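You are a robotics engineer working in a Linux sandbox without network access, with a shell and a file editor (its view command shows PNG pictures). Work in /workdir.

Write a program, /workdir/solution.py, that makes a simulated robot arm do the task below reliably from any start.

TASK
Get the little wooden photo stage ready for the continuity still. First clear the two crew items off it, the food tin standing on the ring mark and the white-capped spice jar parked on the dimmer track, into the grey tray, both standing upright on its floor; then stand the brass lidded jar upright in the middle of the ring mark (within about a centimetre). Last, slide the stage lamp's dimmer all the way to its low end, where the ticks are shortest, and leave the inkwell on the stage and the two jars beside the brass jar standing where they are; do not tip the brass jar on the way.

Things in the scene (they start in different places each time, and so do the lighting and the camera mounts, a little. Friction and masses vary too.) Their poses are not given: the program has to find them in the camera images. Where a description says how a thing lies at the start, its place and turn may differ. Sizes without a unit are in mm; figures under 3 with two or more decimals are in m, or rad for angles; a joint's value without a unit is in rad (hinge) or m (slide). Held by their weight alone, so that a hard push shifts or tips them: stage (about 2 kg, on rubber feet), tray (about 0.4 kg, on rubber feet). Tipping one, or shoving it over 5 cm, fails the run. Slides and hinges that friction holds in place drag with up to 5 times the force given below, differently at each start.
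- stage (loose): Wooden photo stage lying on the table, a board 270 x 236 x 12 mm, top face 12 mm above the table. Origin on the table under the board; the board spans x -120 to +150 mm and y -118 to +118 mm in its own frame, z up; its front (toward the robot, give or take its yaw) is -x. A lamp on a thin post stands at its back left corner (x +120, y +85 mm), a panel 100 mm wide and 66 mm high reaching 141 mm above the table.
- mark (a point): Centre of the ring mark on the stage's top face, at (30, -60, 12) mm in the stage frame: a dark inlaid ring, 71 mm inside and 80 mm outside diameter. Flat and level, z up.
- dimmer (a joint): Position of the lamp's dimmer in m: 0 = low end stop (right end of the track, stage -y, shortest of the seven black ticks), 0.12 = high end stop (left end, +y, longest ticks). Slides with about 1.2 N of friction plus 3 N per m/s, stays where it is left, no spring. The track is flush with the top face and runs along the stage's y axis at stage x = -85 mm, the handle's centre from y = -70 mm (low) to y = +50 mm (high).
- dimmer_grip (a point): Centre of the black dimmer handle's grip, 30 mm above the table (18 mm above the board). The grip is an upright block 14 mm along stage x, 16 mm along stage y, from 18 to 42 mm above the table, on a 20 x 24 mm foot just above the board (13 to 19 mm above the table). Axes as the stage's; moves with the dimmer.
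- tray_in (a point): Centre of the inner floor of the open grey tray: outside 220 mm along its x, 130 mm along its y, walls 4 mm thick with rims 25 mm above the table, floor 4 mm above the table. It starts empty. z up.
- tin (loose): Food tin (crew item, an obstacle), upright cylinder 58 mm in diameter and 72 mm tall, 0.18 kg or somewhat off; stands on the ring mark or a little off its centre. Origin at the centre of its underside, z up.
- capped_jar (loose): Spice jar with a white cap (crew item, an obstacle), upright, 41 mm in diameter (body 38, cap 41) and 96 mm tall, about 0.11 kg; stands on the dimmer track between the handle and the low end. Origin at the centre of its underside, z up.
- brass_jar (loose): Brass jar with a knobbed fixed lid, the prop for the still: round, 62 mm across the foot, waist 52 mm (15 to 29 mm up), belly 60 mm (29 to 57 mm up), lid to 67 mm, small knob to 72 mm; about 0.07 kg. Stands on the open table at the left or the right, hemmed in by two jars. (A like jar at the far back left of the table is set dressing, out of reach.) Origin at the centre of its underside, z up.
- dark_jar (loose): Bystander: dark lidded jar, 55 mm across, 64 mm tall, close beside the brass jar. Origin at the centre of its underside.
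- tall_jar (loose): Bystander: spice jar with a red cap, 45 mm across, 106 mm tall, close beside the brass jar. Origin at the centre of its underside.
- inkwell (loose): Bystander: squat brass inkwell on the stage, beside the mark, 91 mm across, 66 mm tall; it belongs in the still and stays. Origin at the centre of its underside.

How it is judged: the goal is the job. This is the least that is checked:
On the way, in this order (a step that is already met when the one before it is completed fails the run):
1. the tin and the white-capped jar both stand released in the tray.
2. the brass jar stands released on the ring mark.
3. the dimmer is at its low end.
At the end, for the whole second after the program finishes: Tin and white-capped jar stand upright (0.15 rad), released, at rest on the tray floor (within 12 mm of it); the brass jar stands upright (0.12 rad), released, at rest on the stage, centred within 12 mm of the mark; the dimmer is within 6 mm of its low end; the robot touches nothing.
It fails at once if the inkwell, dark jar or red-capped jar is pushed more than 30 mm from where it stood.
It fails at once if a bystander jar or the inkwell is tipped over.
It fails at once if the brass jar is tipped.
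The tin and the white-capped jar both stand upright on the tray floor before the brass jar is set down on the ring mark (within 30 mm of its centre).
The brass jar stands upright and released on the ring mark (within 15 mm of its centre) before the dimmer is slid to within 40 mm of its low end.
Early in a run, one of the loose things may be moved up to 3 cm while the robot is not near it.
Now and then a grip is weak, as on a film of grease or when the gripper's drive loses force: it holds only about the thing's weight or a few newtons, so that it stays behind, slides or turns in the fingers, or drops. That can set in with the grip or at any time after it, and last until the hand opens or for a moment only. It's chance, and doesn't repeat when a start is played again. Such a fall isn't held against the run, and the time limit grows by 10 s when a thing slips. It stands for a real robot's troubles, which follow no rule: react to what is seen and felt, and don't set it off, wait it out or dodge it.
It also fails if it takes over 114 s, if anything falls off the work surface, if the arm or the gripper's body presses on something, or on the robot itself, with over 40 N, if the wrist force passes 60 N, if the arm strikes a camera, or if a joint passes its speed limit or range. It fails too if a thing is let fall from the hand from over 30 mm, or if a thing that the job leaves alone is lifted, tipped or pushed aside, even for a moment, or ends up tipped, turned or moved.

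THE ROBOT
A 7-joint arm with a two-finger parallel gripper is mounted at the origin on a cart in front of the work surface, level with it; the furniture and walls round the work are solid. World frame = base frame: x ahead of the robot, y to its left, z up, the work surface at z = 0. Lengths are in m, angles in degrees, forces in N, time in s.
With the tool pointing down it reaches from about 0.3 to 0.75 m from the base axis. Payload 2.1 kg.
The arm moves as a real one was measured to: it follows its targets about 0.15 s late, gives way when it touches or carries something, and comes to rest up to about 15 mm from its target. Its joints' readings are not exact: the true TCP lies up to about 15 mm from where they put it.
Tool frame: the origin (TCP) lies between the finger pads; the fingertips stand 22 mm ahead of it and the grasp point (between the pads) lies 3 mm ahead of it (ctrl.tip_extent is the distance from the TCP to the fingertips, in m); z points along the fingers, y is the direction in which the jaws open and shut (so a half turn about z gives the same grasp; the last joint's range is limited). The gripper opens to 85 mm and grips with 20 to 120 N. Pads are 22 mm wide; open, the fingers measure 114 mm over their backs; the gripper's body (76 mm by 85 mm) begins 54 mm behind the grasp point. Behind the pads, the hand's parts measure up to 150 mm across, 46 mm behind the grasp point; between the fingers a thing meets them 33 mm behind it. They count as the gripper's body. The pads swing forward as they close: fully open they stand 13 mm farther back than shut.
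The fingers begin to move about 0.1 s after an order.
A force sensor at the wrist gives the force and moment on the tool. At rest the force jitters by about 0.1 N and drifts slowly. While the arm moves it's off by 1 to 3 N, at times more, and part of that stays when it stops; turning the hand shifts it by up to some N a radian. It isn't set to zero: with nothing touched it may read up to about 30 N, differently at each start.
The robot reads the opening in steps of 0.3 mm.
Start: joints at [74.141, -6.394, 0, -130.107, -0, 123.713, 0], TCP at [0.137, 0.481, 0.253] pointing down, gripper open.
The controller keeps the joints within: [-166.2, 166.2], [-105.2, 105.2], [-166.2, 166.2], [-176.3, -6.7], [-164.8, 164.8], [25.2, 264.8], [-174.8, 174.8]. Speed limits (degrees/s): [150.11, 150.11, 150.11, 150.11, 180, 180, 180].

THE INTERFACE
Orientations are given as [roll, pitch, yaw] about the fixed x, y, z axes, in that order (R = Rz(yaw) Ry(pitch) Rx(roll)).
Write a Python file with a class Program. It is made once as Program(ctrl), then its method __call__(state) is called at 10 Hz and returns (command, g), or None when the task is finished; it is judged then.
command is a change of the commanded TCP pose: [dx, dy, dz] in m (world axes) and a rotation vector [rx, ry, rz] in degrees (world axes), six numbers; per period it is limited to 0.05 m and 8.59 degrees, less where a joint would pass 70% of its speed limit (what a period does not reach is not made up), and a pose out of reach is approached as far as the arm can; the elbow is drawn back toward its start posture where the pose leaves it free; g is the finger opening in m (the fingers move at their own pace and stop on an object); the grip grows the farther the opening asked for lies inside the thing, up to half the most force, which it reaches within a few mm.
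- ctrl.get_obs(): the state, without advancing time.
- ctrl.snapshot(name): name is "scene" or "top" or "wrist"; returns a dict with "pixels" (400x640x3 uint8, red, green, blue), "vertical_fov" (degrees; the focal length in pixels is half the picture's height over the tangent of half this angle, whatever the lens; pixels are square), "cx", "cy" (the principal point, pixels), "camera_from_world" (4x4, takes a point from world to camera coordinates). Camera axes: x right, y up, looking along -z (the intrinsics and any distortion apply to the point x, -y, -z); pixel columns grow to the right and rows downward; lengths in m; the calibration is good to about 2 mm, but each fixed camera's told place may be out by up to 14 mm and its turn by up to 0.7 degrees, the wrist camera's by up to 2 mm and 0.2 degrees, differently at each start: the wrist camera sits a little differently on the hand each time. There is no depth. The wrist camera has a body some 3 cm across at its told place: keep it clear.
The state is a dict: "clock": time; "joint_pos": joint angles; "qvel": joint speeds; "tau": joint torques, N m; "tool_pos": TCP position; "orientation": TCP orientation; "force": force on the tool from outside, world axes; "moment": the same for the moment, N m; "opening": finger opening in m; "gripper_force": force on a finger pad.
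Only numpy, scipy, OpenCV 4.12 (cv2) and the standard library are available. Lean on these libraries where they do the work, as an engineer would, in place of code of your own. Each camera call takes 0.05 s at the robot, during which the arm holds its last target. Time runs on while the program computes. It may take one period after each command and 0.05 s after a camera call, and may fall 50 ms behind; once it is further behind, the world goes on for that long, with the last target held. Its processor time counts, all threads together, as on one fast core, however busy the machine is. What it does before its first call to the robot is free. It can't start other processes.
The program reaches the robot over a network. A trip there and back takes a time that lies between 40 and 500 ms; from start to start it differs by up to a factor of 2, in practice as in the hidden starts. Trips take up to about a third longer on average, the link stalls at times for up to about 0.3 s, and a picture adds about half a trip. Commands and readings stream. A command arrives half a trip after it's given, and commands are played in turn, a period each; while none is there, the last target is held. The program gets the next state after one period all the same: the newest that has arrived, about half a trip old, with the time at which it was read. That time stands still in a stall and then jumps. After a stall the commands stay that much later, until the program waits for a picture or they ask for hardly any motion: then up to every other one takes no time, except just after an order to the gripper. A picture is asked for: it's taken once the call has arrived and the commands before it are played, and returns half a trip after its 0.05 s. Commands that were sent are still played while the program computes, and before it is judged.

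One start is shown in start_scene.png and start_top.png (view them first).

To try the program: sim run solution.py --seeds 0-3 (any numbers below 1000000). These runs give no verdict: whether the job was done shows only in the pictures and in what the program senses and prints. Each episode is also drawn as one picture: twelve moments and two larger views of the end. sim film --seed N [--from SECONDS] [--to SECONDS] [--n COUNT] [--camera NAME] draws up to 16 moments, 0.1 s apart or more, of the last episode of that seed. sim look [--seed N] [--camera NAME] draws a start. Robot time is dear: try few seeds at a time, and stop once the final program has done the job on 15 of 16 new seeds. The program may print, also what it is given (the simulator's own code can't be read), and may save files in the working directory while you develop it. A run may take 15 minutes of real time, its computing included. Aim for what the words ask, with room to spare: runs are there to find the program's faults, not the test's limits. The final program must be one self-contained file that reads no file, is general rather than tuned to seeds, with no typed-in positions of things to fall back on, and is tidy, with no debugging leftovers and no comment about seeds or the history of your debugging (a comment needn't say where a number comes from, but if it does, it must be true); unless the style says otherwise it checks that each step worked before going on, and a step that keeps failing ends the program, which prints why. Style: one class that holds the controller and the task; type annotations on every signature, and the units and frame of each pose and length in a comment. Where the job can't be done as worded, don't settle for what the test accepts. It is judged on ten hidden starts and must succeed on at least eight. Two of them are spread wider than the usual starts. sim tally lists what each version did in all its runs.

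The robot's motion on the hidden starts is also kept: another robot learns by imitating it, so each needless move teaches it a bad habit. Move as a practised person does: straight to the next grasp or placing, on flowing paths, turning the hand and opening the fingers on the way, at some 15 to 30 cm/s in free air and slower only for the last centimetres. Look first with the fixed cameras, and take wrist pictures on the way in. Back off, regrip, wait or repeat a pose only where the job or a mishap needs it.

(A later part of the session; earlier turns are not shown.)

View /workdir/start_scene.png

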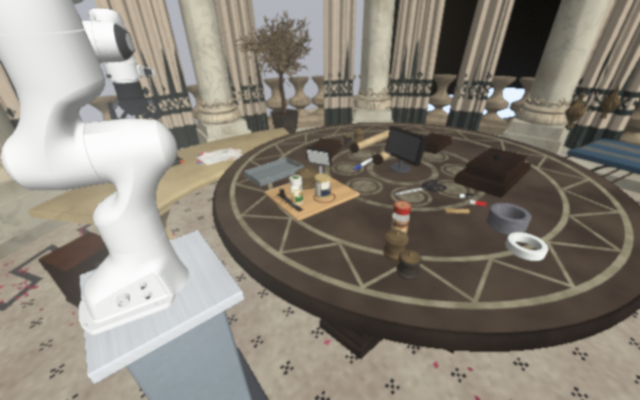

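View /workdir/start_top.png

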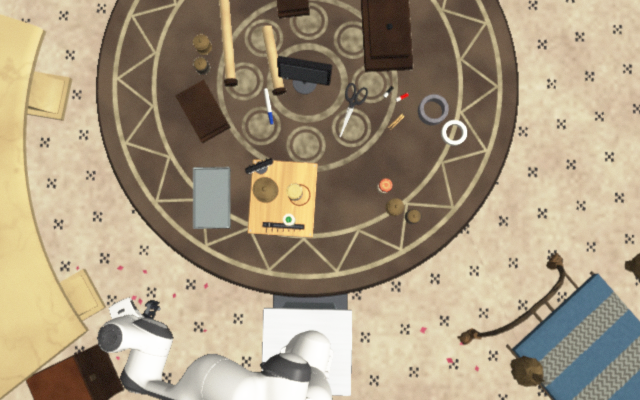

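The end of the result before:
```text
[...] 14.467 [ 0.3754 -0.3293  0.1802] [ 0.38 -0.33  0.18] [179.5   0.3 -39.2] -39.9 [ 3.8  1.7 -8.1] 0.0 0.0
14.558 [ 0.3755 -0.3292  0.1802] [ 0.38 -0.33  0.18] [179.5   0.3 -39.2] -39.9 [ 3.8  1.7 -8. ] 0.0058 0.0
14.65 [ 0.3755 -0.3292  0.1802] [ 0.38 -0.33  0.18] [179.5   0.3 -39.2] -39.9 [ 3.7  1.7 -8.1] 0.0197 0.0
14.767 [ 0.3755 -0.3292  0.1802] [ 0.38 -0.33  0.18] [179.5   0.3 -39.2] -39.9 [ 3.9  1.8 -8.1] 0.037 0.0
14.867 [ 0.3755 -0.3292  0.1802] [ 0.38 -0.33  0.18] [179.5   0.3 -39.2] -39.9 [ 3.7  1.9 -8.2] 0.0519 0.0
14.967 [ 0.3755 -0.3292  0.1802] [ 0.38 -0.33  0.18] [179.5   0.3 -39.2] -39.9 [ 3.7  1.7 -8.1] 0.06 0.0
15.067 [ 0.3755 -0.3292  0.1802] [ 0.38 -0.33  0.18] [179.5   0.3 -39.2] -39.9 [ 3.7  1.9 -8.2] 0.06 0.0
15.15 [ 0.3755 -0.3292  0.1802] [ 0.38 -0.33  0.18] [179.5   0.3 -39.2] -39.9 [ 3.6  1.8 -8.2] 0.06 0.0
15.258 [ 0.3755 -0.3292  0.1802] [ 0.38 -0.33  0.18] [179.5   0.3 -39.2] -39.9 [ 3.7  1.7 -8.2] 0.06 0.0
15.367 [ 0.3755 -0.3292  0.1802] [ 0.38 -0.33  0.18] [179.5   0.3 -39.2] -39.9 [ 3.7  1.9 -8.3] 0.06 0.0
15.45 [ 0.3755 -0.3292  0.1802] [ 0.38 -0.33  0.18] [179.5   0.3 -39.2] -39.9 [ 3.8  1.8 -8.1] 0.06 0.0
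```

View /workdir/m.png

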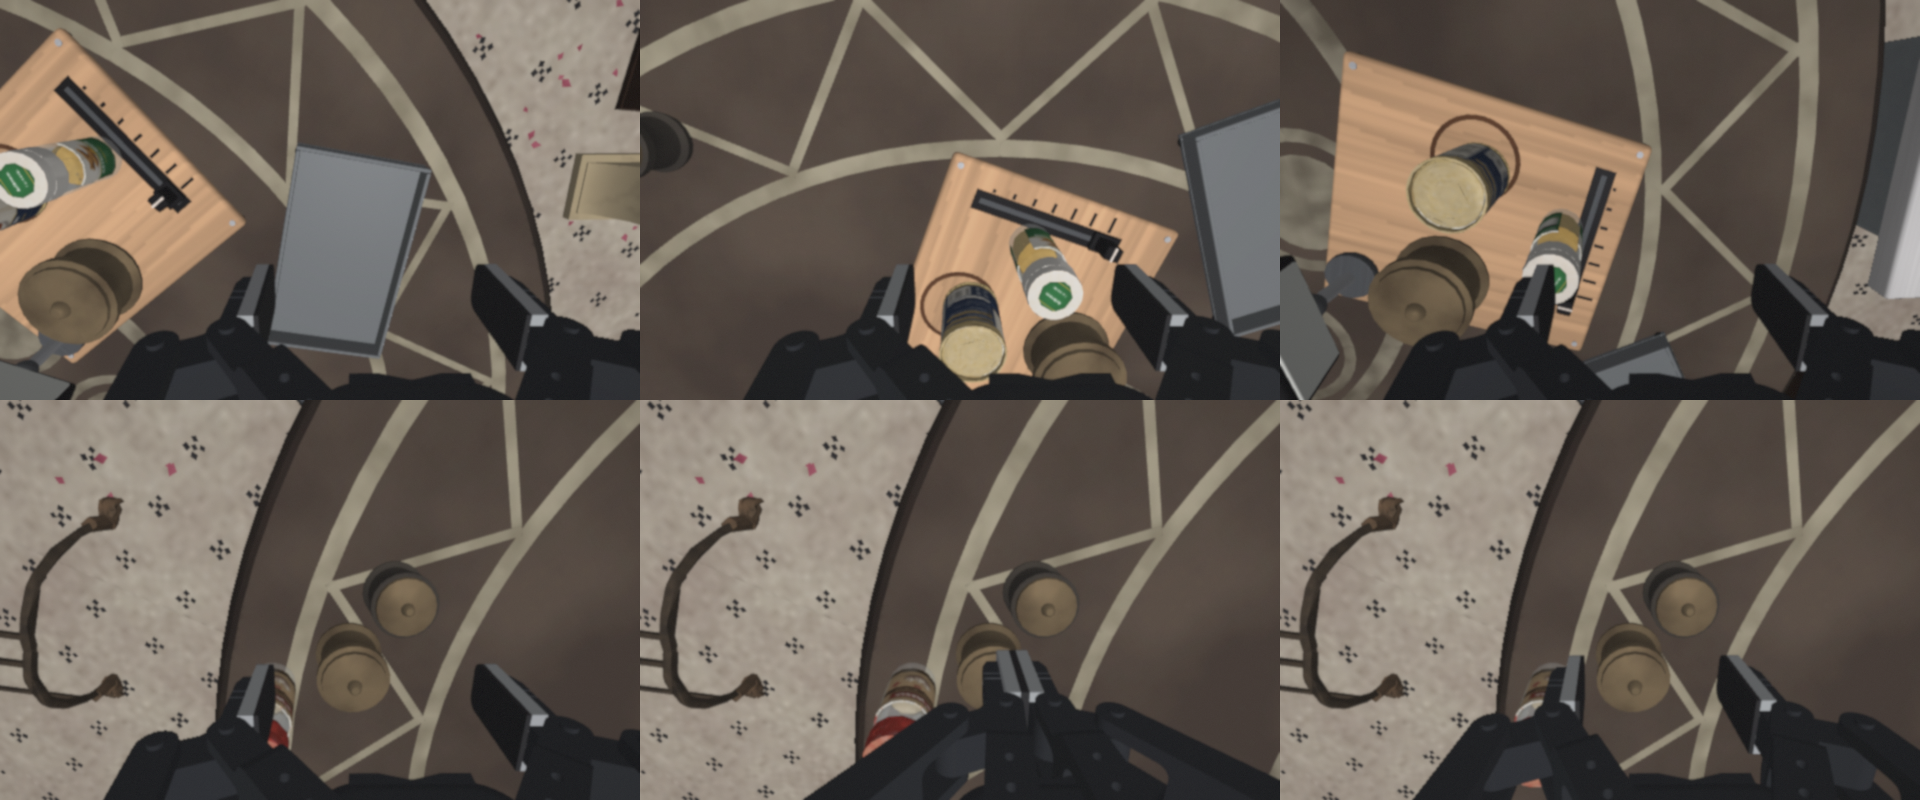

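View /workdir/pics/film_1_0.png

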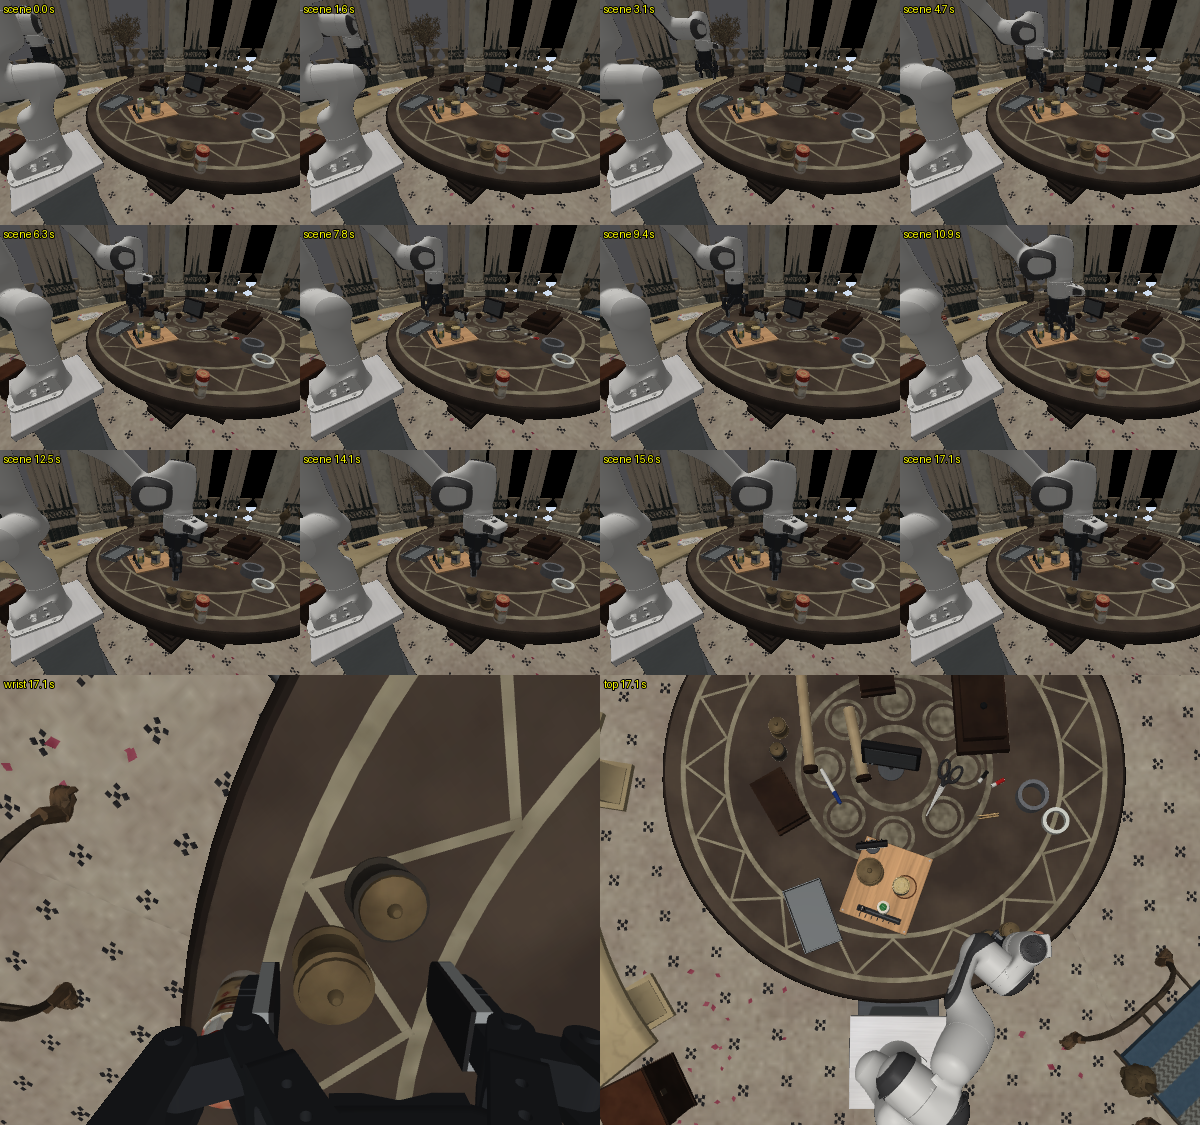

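```bash
cd /workdir; cat > v0.py <<'E'
import pickle,cv2,numpy as np
log,sn=pickle.load(open('data/probe0.pkl','rb'))
w=[s[1] for s in sn if s[0]=='wrist'][1:]
def crop(d,x,y,h=80): 
    im=cv2.copyMakeBorder(d['pixels'][...,::-1],100,100,100,100,0)
    return cv2.resize(im[y-h+100:y+h+100,x-h+100:x+h+100],(480,480),interpolation=cv2.INTER_CUBIC)
ims=[crop(w[2],180,175),crop(w[1],400,265),crop(w[1],320,320),crop(w[2],150,290),crop(w[3],375,240,90),crop(w[4],270,310),crop(w[0],160,180),crop(w[0],350,250,120)]
cv2.imwrite('m.png',np.vstack([np.hstack(ims[i*4:i*4+4]) for i in range(2)]))
E
python3 v0.py; for s in $(seq 12 47); do sim look --seed $s --camera top; done | tail -1; mkdir -p tops; i=0; for n in 1 2 $(seq 5 50); do cp pics/look_$n.png tops/$i.png; i=$((i+1)); done; sim tally
```

View /workdir/m.png

```text
picture: /workdir/pics/look_50.png
version 1, probe.py: 1 runs, on seeds 0; peak wrist force 1 N, highest fall 0 mm, largest shift of a thing to be left alone 0 mm
The program as it stands hasn't run.
```

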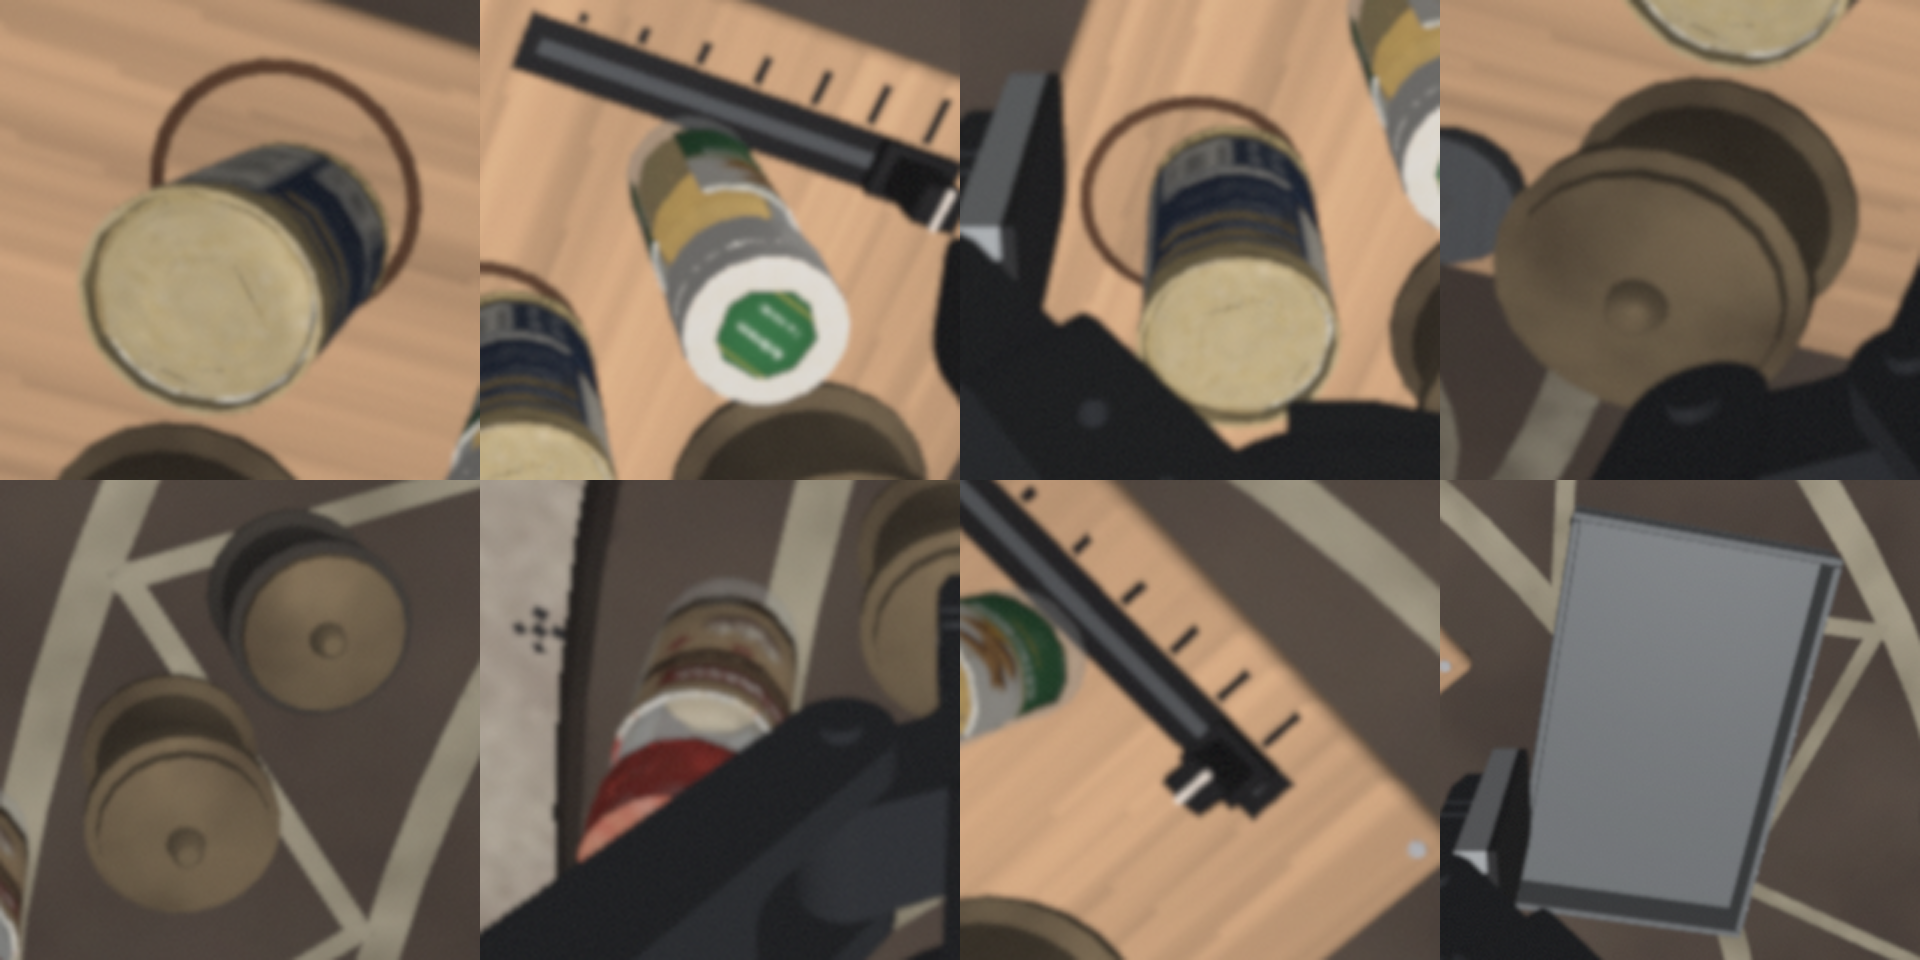

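```bash
cd /workdir; cat > v1.py <<'E'
import pickle,cv2,numpy as np
log,sn=pickle.load(open('data/probe0.pkl','rb'))
w=[s[1]['pixels'] for s in sn if s[0]=='wrist'][1:]
ims=[w[0],w[2],w[3]]+[cv2.resize(cv2.imread(f'tops/{i}.png')[100:300,150:470,::-1],None,fx=2,fy=2) for i in (1,11)]
rows=[]
for im in ims:
    L=np.log(cv2.GaussianBlur(im.astype(np.float32),(0,0),.8)+10)
    a=L[...,0]-L[...,2]; b=L[...,1]-(L[...,0]+L[...,2])/2
    f=lambda x:cv2.cvtColor(np.clip(x,0,255).astype(np.uint8),cv2.COLOR_GRAY2BGR)
    rows.append(np.hstack([im[...,::-1],f(60+a*280),f(128+b*900)]))
cv2.imwrite('m.png',np.vstack(rows))
ims=[cv2.imread(f'tops/{i}.png')[100:290,150:470] for i in range(12,48)]
cv2.imwrite('m2.png',np.vstack([np.hstack(ims[i*6:i*6+6]) for i in range(6)]))
E
python3 v1.py
```

View /workdir/m.png

View /workdir/m2.png

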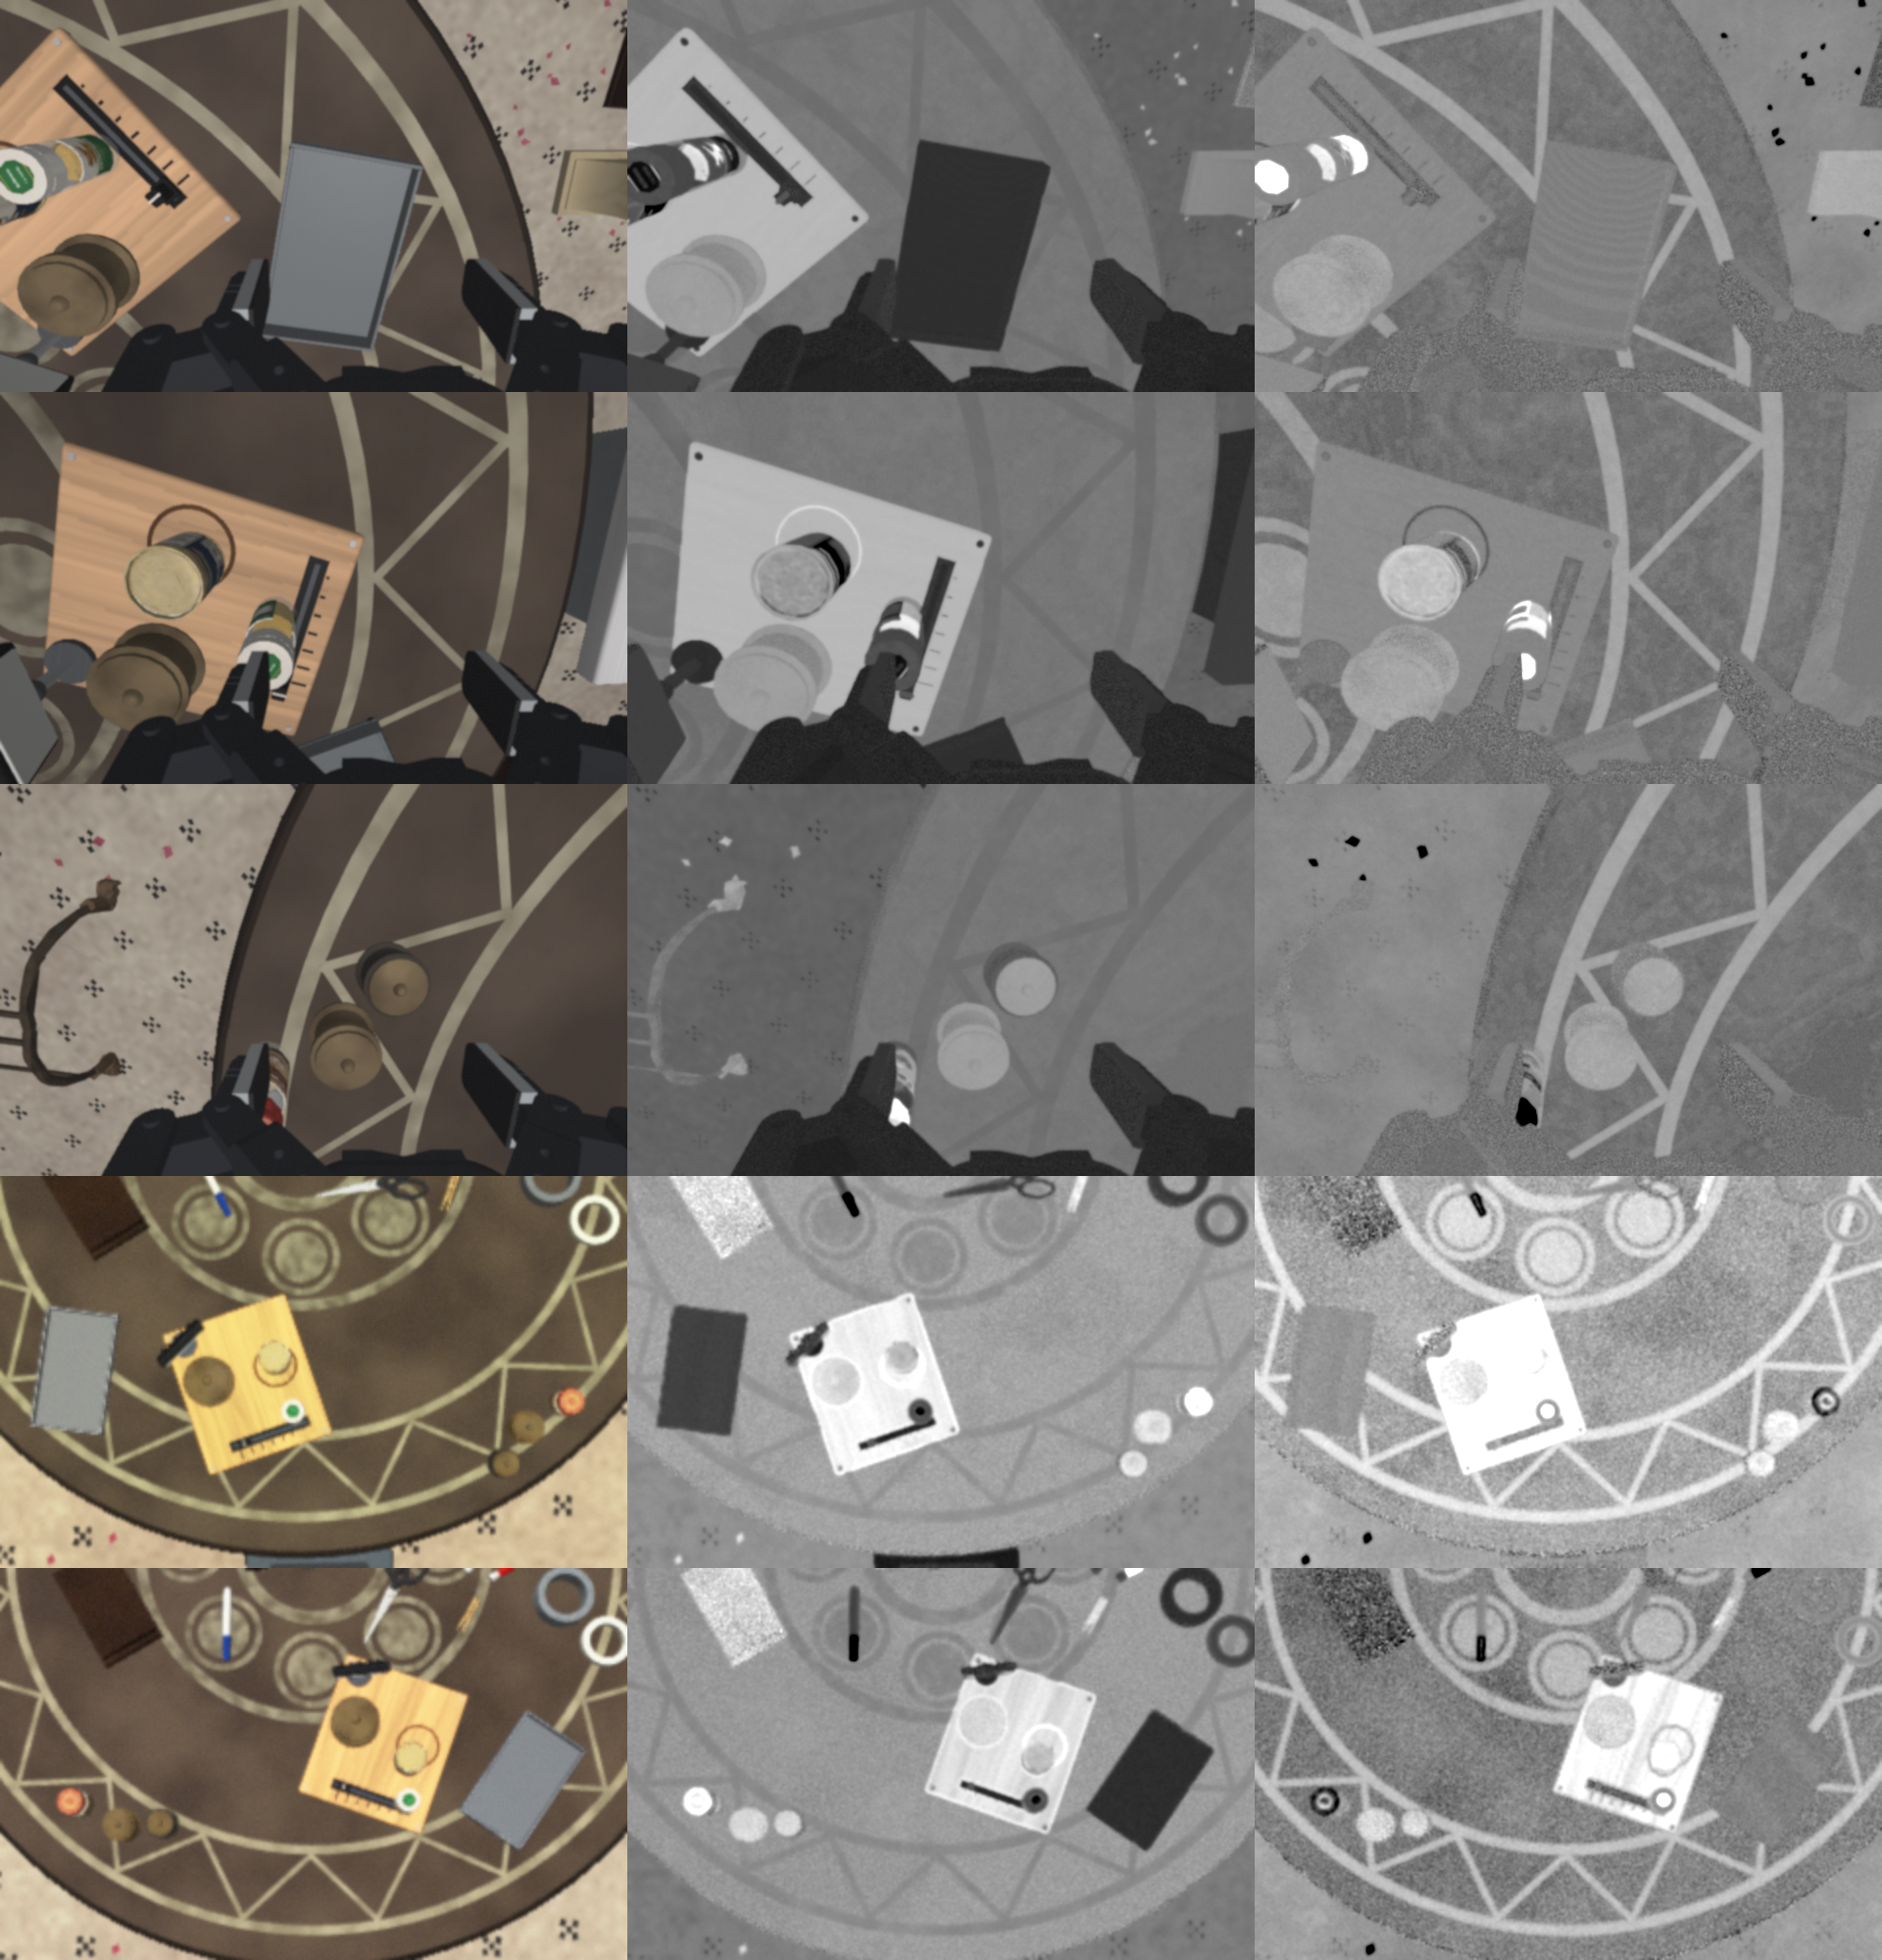

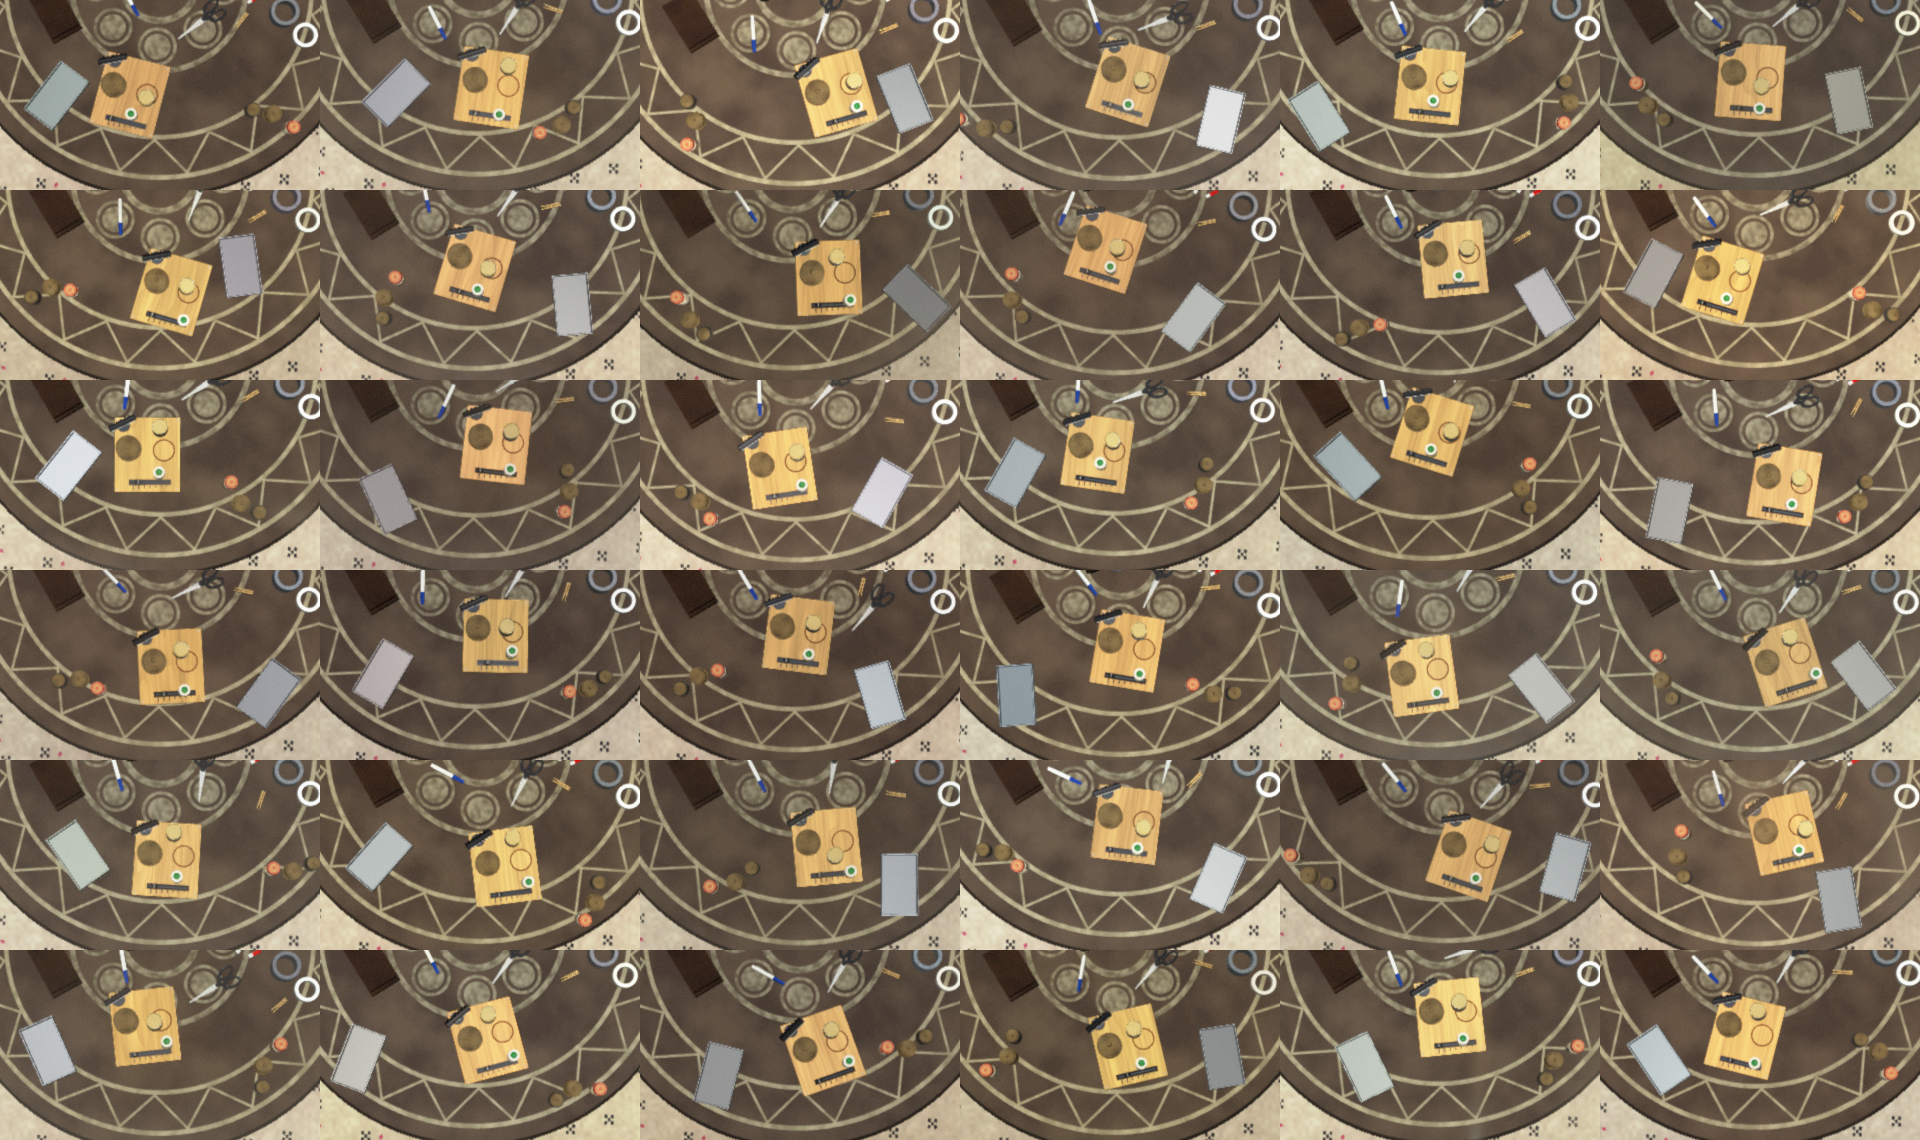

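```bash
cd /workdir; cat > v2.py <<'E'
import pickle,cv2,numpy as np
from scipy.optimize import least_squares
np.set_printoptions(precision=4,suppress=True,linewidth=200)
log,sn=pickle.load(open('data/probe0.pkl','rb'))
w=[s[1] for s in sn if s[0]=='wrist'][1:]; top=sn[0][1]
def proj(d,P):
    T=d['camera_from_world'];c=P@T[:3,:3].T+T[:3,3];f=200/np.tan(np.radians(d['vertical_fov'])/2)
    return np.stack([d['cx']+f*c[...,0]/-c[...,2],d['cy']+f*c[...,1]/c[...,2]],-1)
def back(d,uv,z):
    T=np.linalg.inv(d['camera_from_world']);f=200/np.tan(np.radians(d['vertical_fov'])/2)
    r=T[:3,:3]@[(uv[0]-d['cx'])/f,-(uv[1]-d['cy'])/f,-1];return T[:3,3]+r*(z-T[2,3])/r[2]
def tf(q,P):
    c,s=np.cos(q[3]),np.sin(q[3]);return P@np.array([[c,s,0],[-s,c,0],[0,0,1]])+q[:3]
def samp(im,uv): return cv2.remap(im,uv.astype(np.float32),None,cv2.INTER_LINEAR)
t=np.linspace(.05,.95,30)[:,None]
C=np.array([[-.12,-.118,.012],[.15,-.118,.012],[.15,.118,.012],[-.12,.118,.012]])
P=np.vstack([C[i]+(C[(i+1)%4]-C[i])*t for i in range(4)]);N=np.repeat([[0,-1,0],[1,0,0],[0,1,0],[-1,0,0]],30,0)
a=back(w[2],(370,148),.012);b=back(w[2],(66,52),.012);yaw=np.arctan2(*(b-a)[1::-1]);q0=np.r_[a-tf(np.r_[0,0,0,yaw],C[:1])[0],yaw];print(q0)
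out=[]
for d in w[:3]+[top]:
    im=d['pixels'].astype(np.float32);F=im[...,0]-1.25*im[...,2];q=q0.copy()
    for rng in(.025,.012,.005,.005):
        s=np.linspace(-rng,rng,61);pr=samp(F,proj(d,tf(q,P[:,None]+N[:,None]*s[:,None])));g=-np.gradient(cv2.GaussianBlur(pr,(9,1),0),axis=1)
        k=g.argmax(1);ok=(pr[:,0]-pr[:,-1]>25)&(pr[:,-1]>-8)|(d is top)
        uv=proj(d,tf(q,P+N*s[k][:,None]));tn=proj(d,tf(q,P+np.cross(N,[0,0,1e-3])))-proj(d,tf(q,P));n=tn[:,::-1]*[1,-1];n/=np.linalg.norm(n,axis=1)[:,None]
        r=least_squares(lambda q:np.r_[((proj(d,tf(q,P))-uv)*n).sum(1)[ok],q[2]*(1e4 if d is top else 10)],q,loss='cauchy',x_scale=.01);q=r.x
    print(q,ok.sum());print((s[k]*1000*np.where(ok,1,np.nan)).round(1).reshape(4,30)[:,::2])
    X,Y=np.meshgrid(np.arange(.16,-.14,-.0005),np.arange(.15,-.15,-.0005),indexing='ij')
    o=samp(d['pixels'],proj(d,tf(q,np.stack([X,Y,X*0+.012],-1))))[...,::-1].copy();out.append(o)
    if d is w[1]:
        f=lambda uv,z:(np.linalg.inv(np.array([[np.cos(q[3]),-np.sin(q[3])],[np.sin(q[3]),np.cos(q[3])]]))@(back(d,uv,z+q[2])-q[:3])[:2])
        print('track',[f(u,.012) for u in[(337.5,189),(331.5,207)]],'stripe',f((474,255),.042),'cap',f((415.5,295),.108),'tin',f((333,352),.084))
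    if d is w[2]:
        f=lambda uv,z:(np.linalg.inv(np.array([[np.cos(q[3]),-np.sin(q[3])],[np.sin(q[3]),np.cos(q[3])]]))@(back(d,uv,z+q[2])-q[:3])[:2])
        print('tin',f((168,194),.084),'ink',f((135,313),.076))
cv2.imwrite('m.png',np.vstack([np.hstack(out[:2]),np.hstack(out[2:])]))
E
python3 v2.py
```

View /workdir/m.png

```text
[ 0.5717  0.0418  0.     -0.326 ]
[ 0.5765  0.0442  0.0055 -0.3245] 67
[[ nan -0.2  0.   0.   0.5  nan  nan  nan  nan  nan  nan  nan  nan  nan  nan]
 [ nan  nan  nan  nan  nan  nan  nan  nan -0.5  nan  nan  nan  nan  nan  nan]
 [ 0.   0.   nan  nan -0.2 -0.2  0.2  0.2 -0.2 -0.2 -0.2  0.   0.   0.   0.2]
 [ 0.2  0.   0.2 -0.2  0.   0.2 -0.3  0.2 -0.2  0.3  0.3 -0.2  0.   0.2 -0.3]]
[ 0.5706  0.0405 -0.0015 -0.3231] 52
[[ 0.  -0.3  0.  -0.5  0.  -0.2 -0.2  nan  nan  nan  nan  nan  nan  nan  nan]
 [ nan  nan  nan  nan  nan  nan  nan  nan  nan  nan  nan  nan  nan  nan  nan]
 [ nan  nan  nan  nan  nan  nan  nan  0.7  0.5  nan  nan  nan  nan -0.3 -0.2]
 [-0.3 -0.2  0.   0.   0.2  0.  -0.3  0.  -0.2 -0.2 -0.2  0.3  0.3  0.  -0.3]]
track [array([-0.0928, -0.0844]), array([-0.0739, -0.0835])] stripe [-0.0842  0.0502] cap [-0.0603 -0.0151] tin [ 0.0263 -0.0464]
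[ 0.5697  0.04    0.0026 -0.3243] 87
[[-0.5 -0.2 -0.2 -0.2  0.3 -0.2  0.  -0.2 -0.2 -0.2  0.3  0.2  0.  -0.2  0.2]
 [ nan  0.3  0.5  0.7  0.5  0.   0.3  0.  -0.2 -0.3 -0.5 -0.7 -0.7  nan  nan]
 [ nan  nan  nan  nan  nan  nan  nan  nan  nan -1.8  nan  nan  nan  nan  nan]
 [-0.3 -0.2 -0.2 -0.2 -0.3 -0.3  0.   0.   0.2 -0.2  0.   0.2  0.3  0.3  0. ]]
tin [ 0.0229 -0.0485] ink [0.0337 0.0635]
[ 0.5717  0.0489  0.     -0.3471] 120
[[ 0.2  0.3  0.3 -0.3  0.3  0.5 -1.3  0.   0.  -0.5  1.  -0.7  0.3  0.8  0.3]
 [ 1.2 -0.2  1.5  0.8  0.8  1.   1.8  1.   0.5 -0.2  1.8 -5.   1.2  0.2  1. ]
 [-1.7  4.  -3.7 -0.8  0.3  0.5  0.   0.8 -0.7  0.5 -0.8 -0.2 -0.2 -0.5  1.8]
 [ 0.5  1.3  0.3  0.   1.2  1.   0.3  0.7  0.3  1.   0.   0.3  1.   0.7  1.5]]
```

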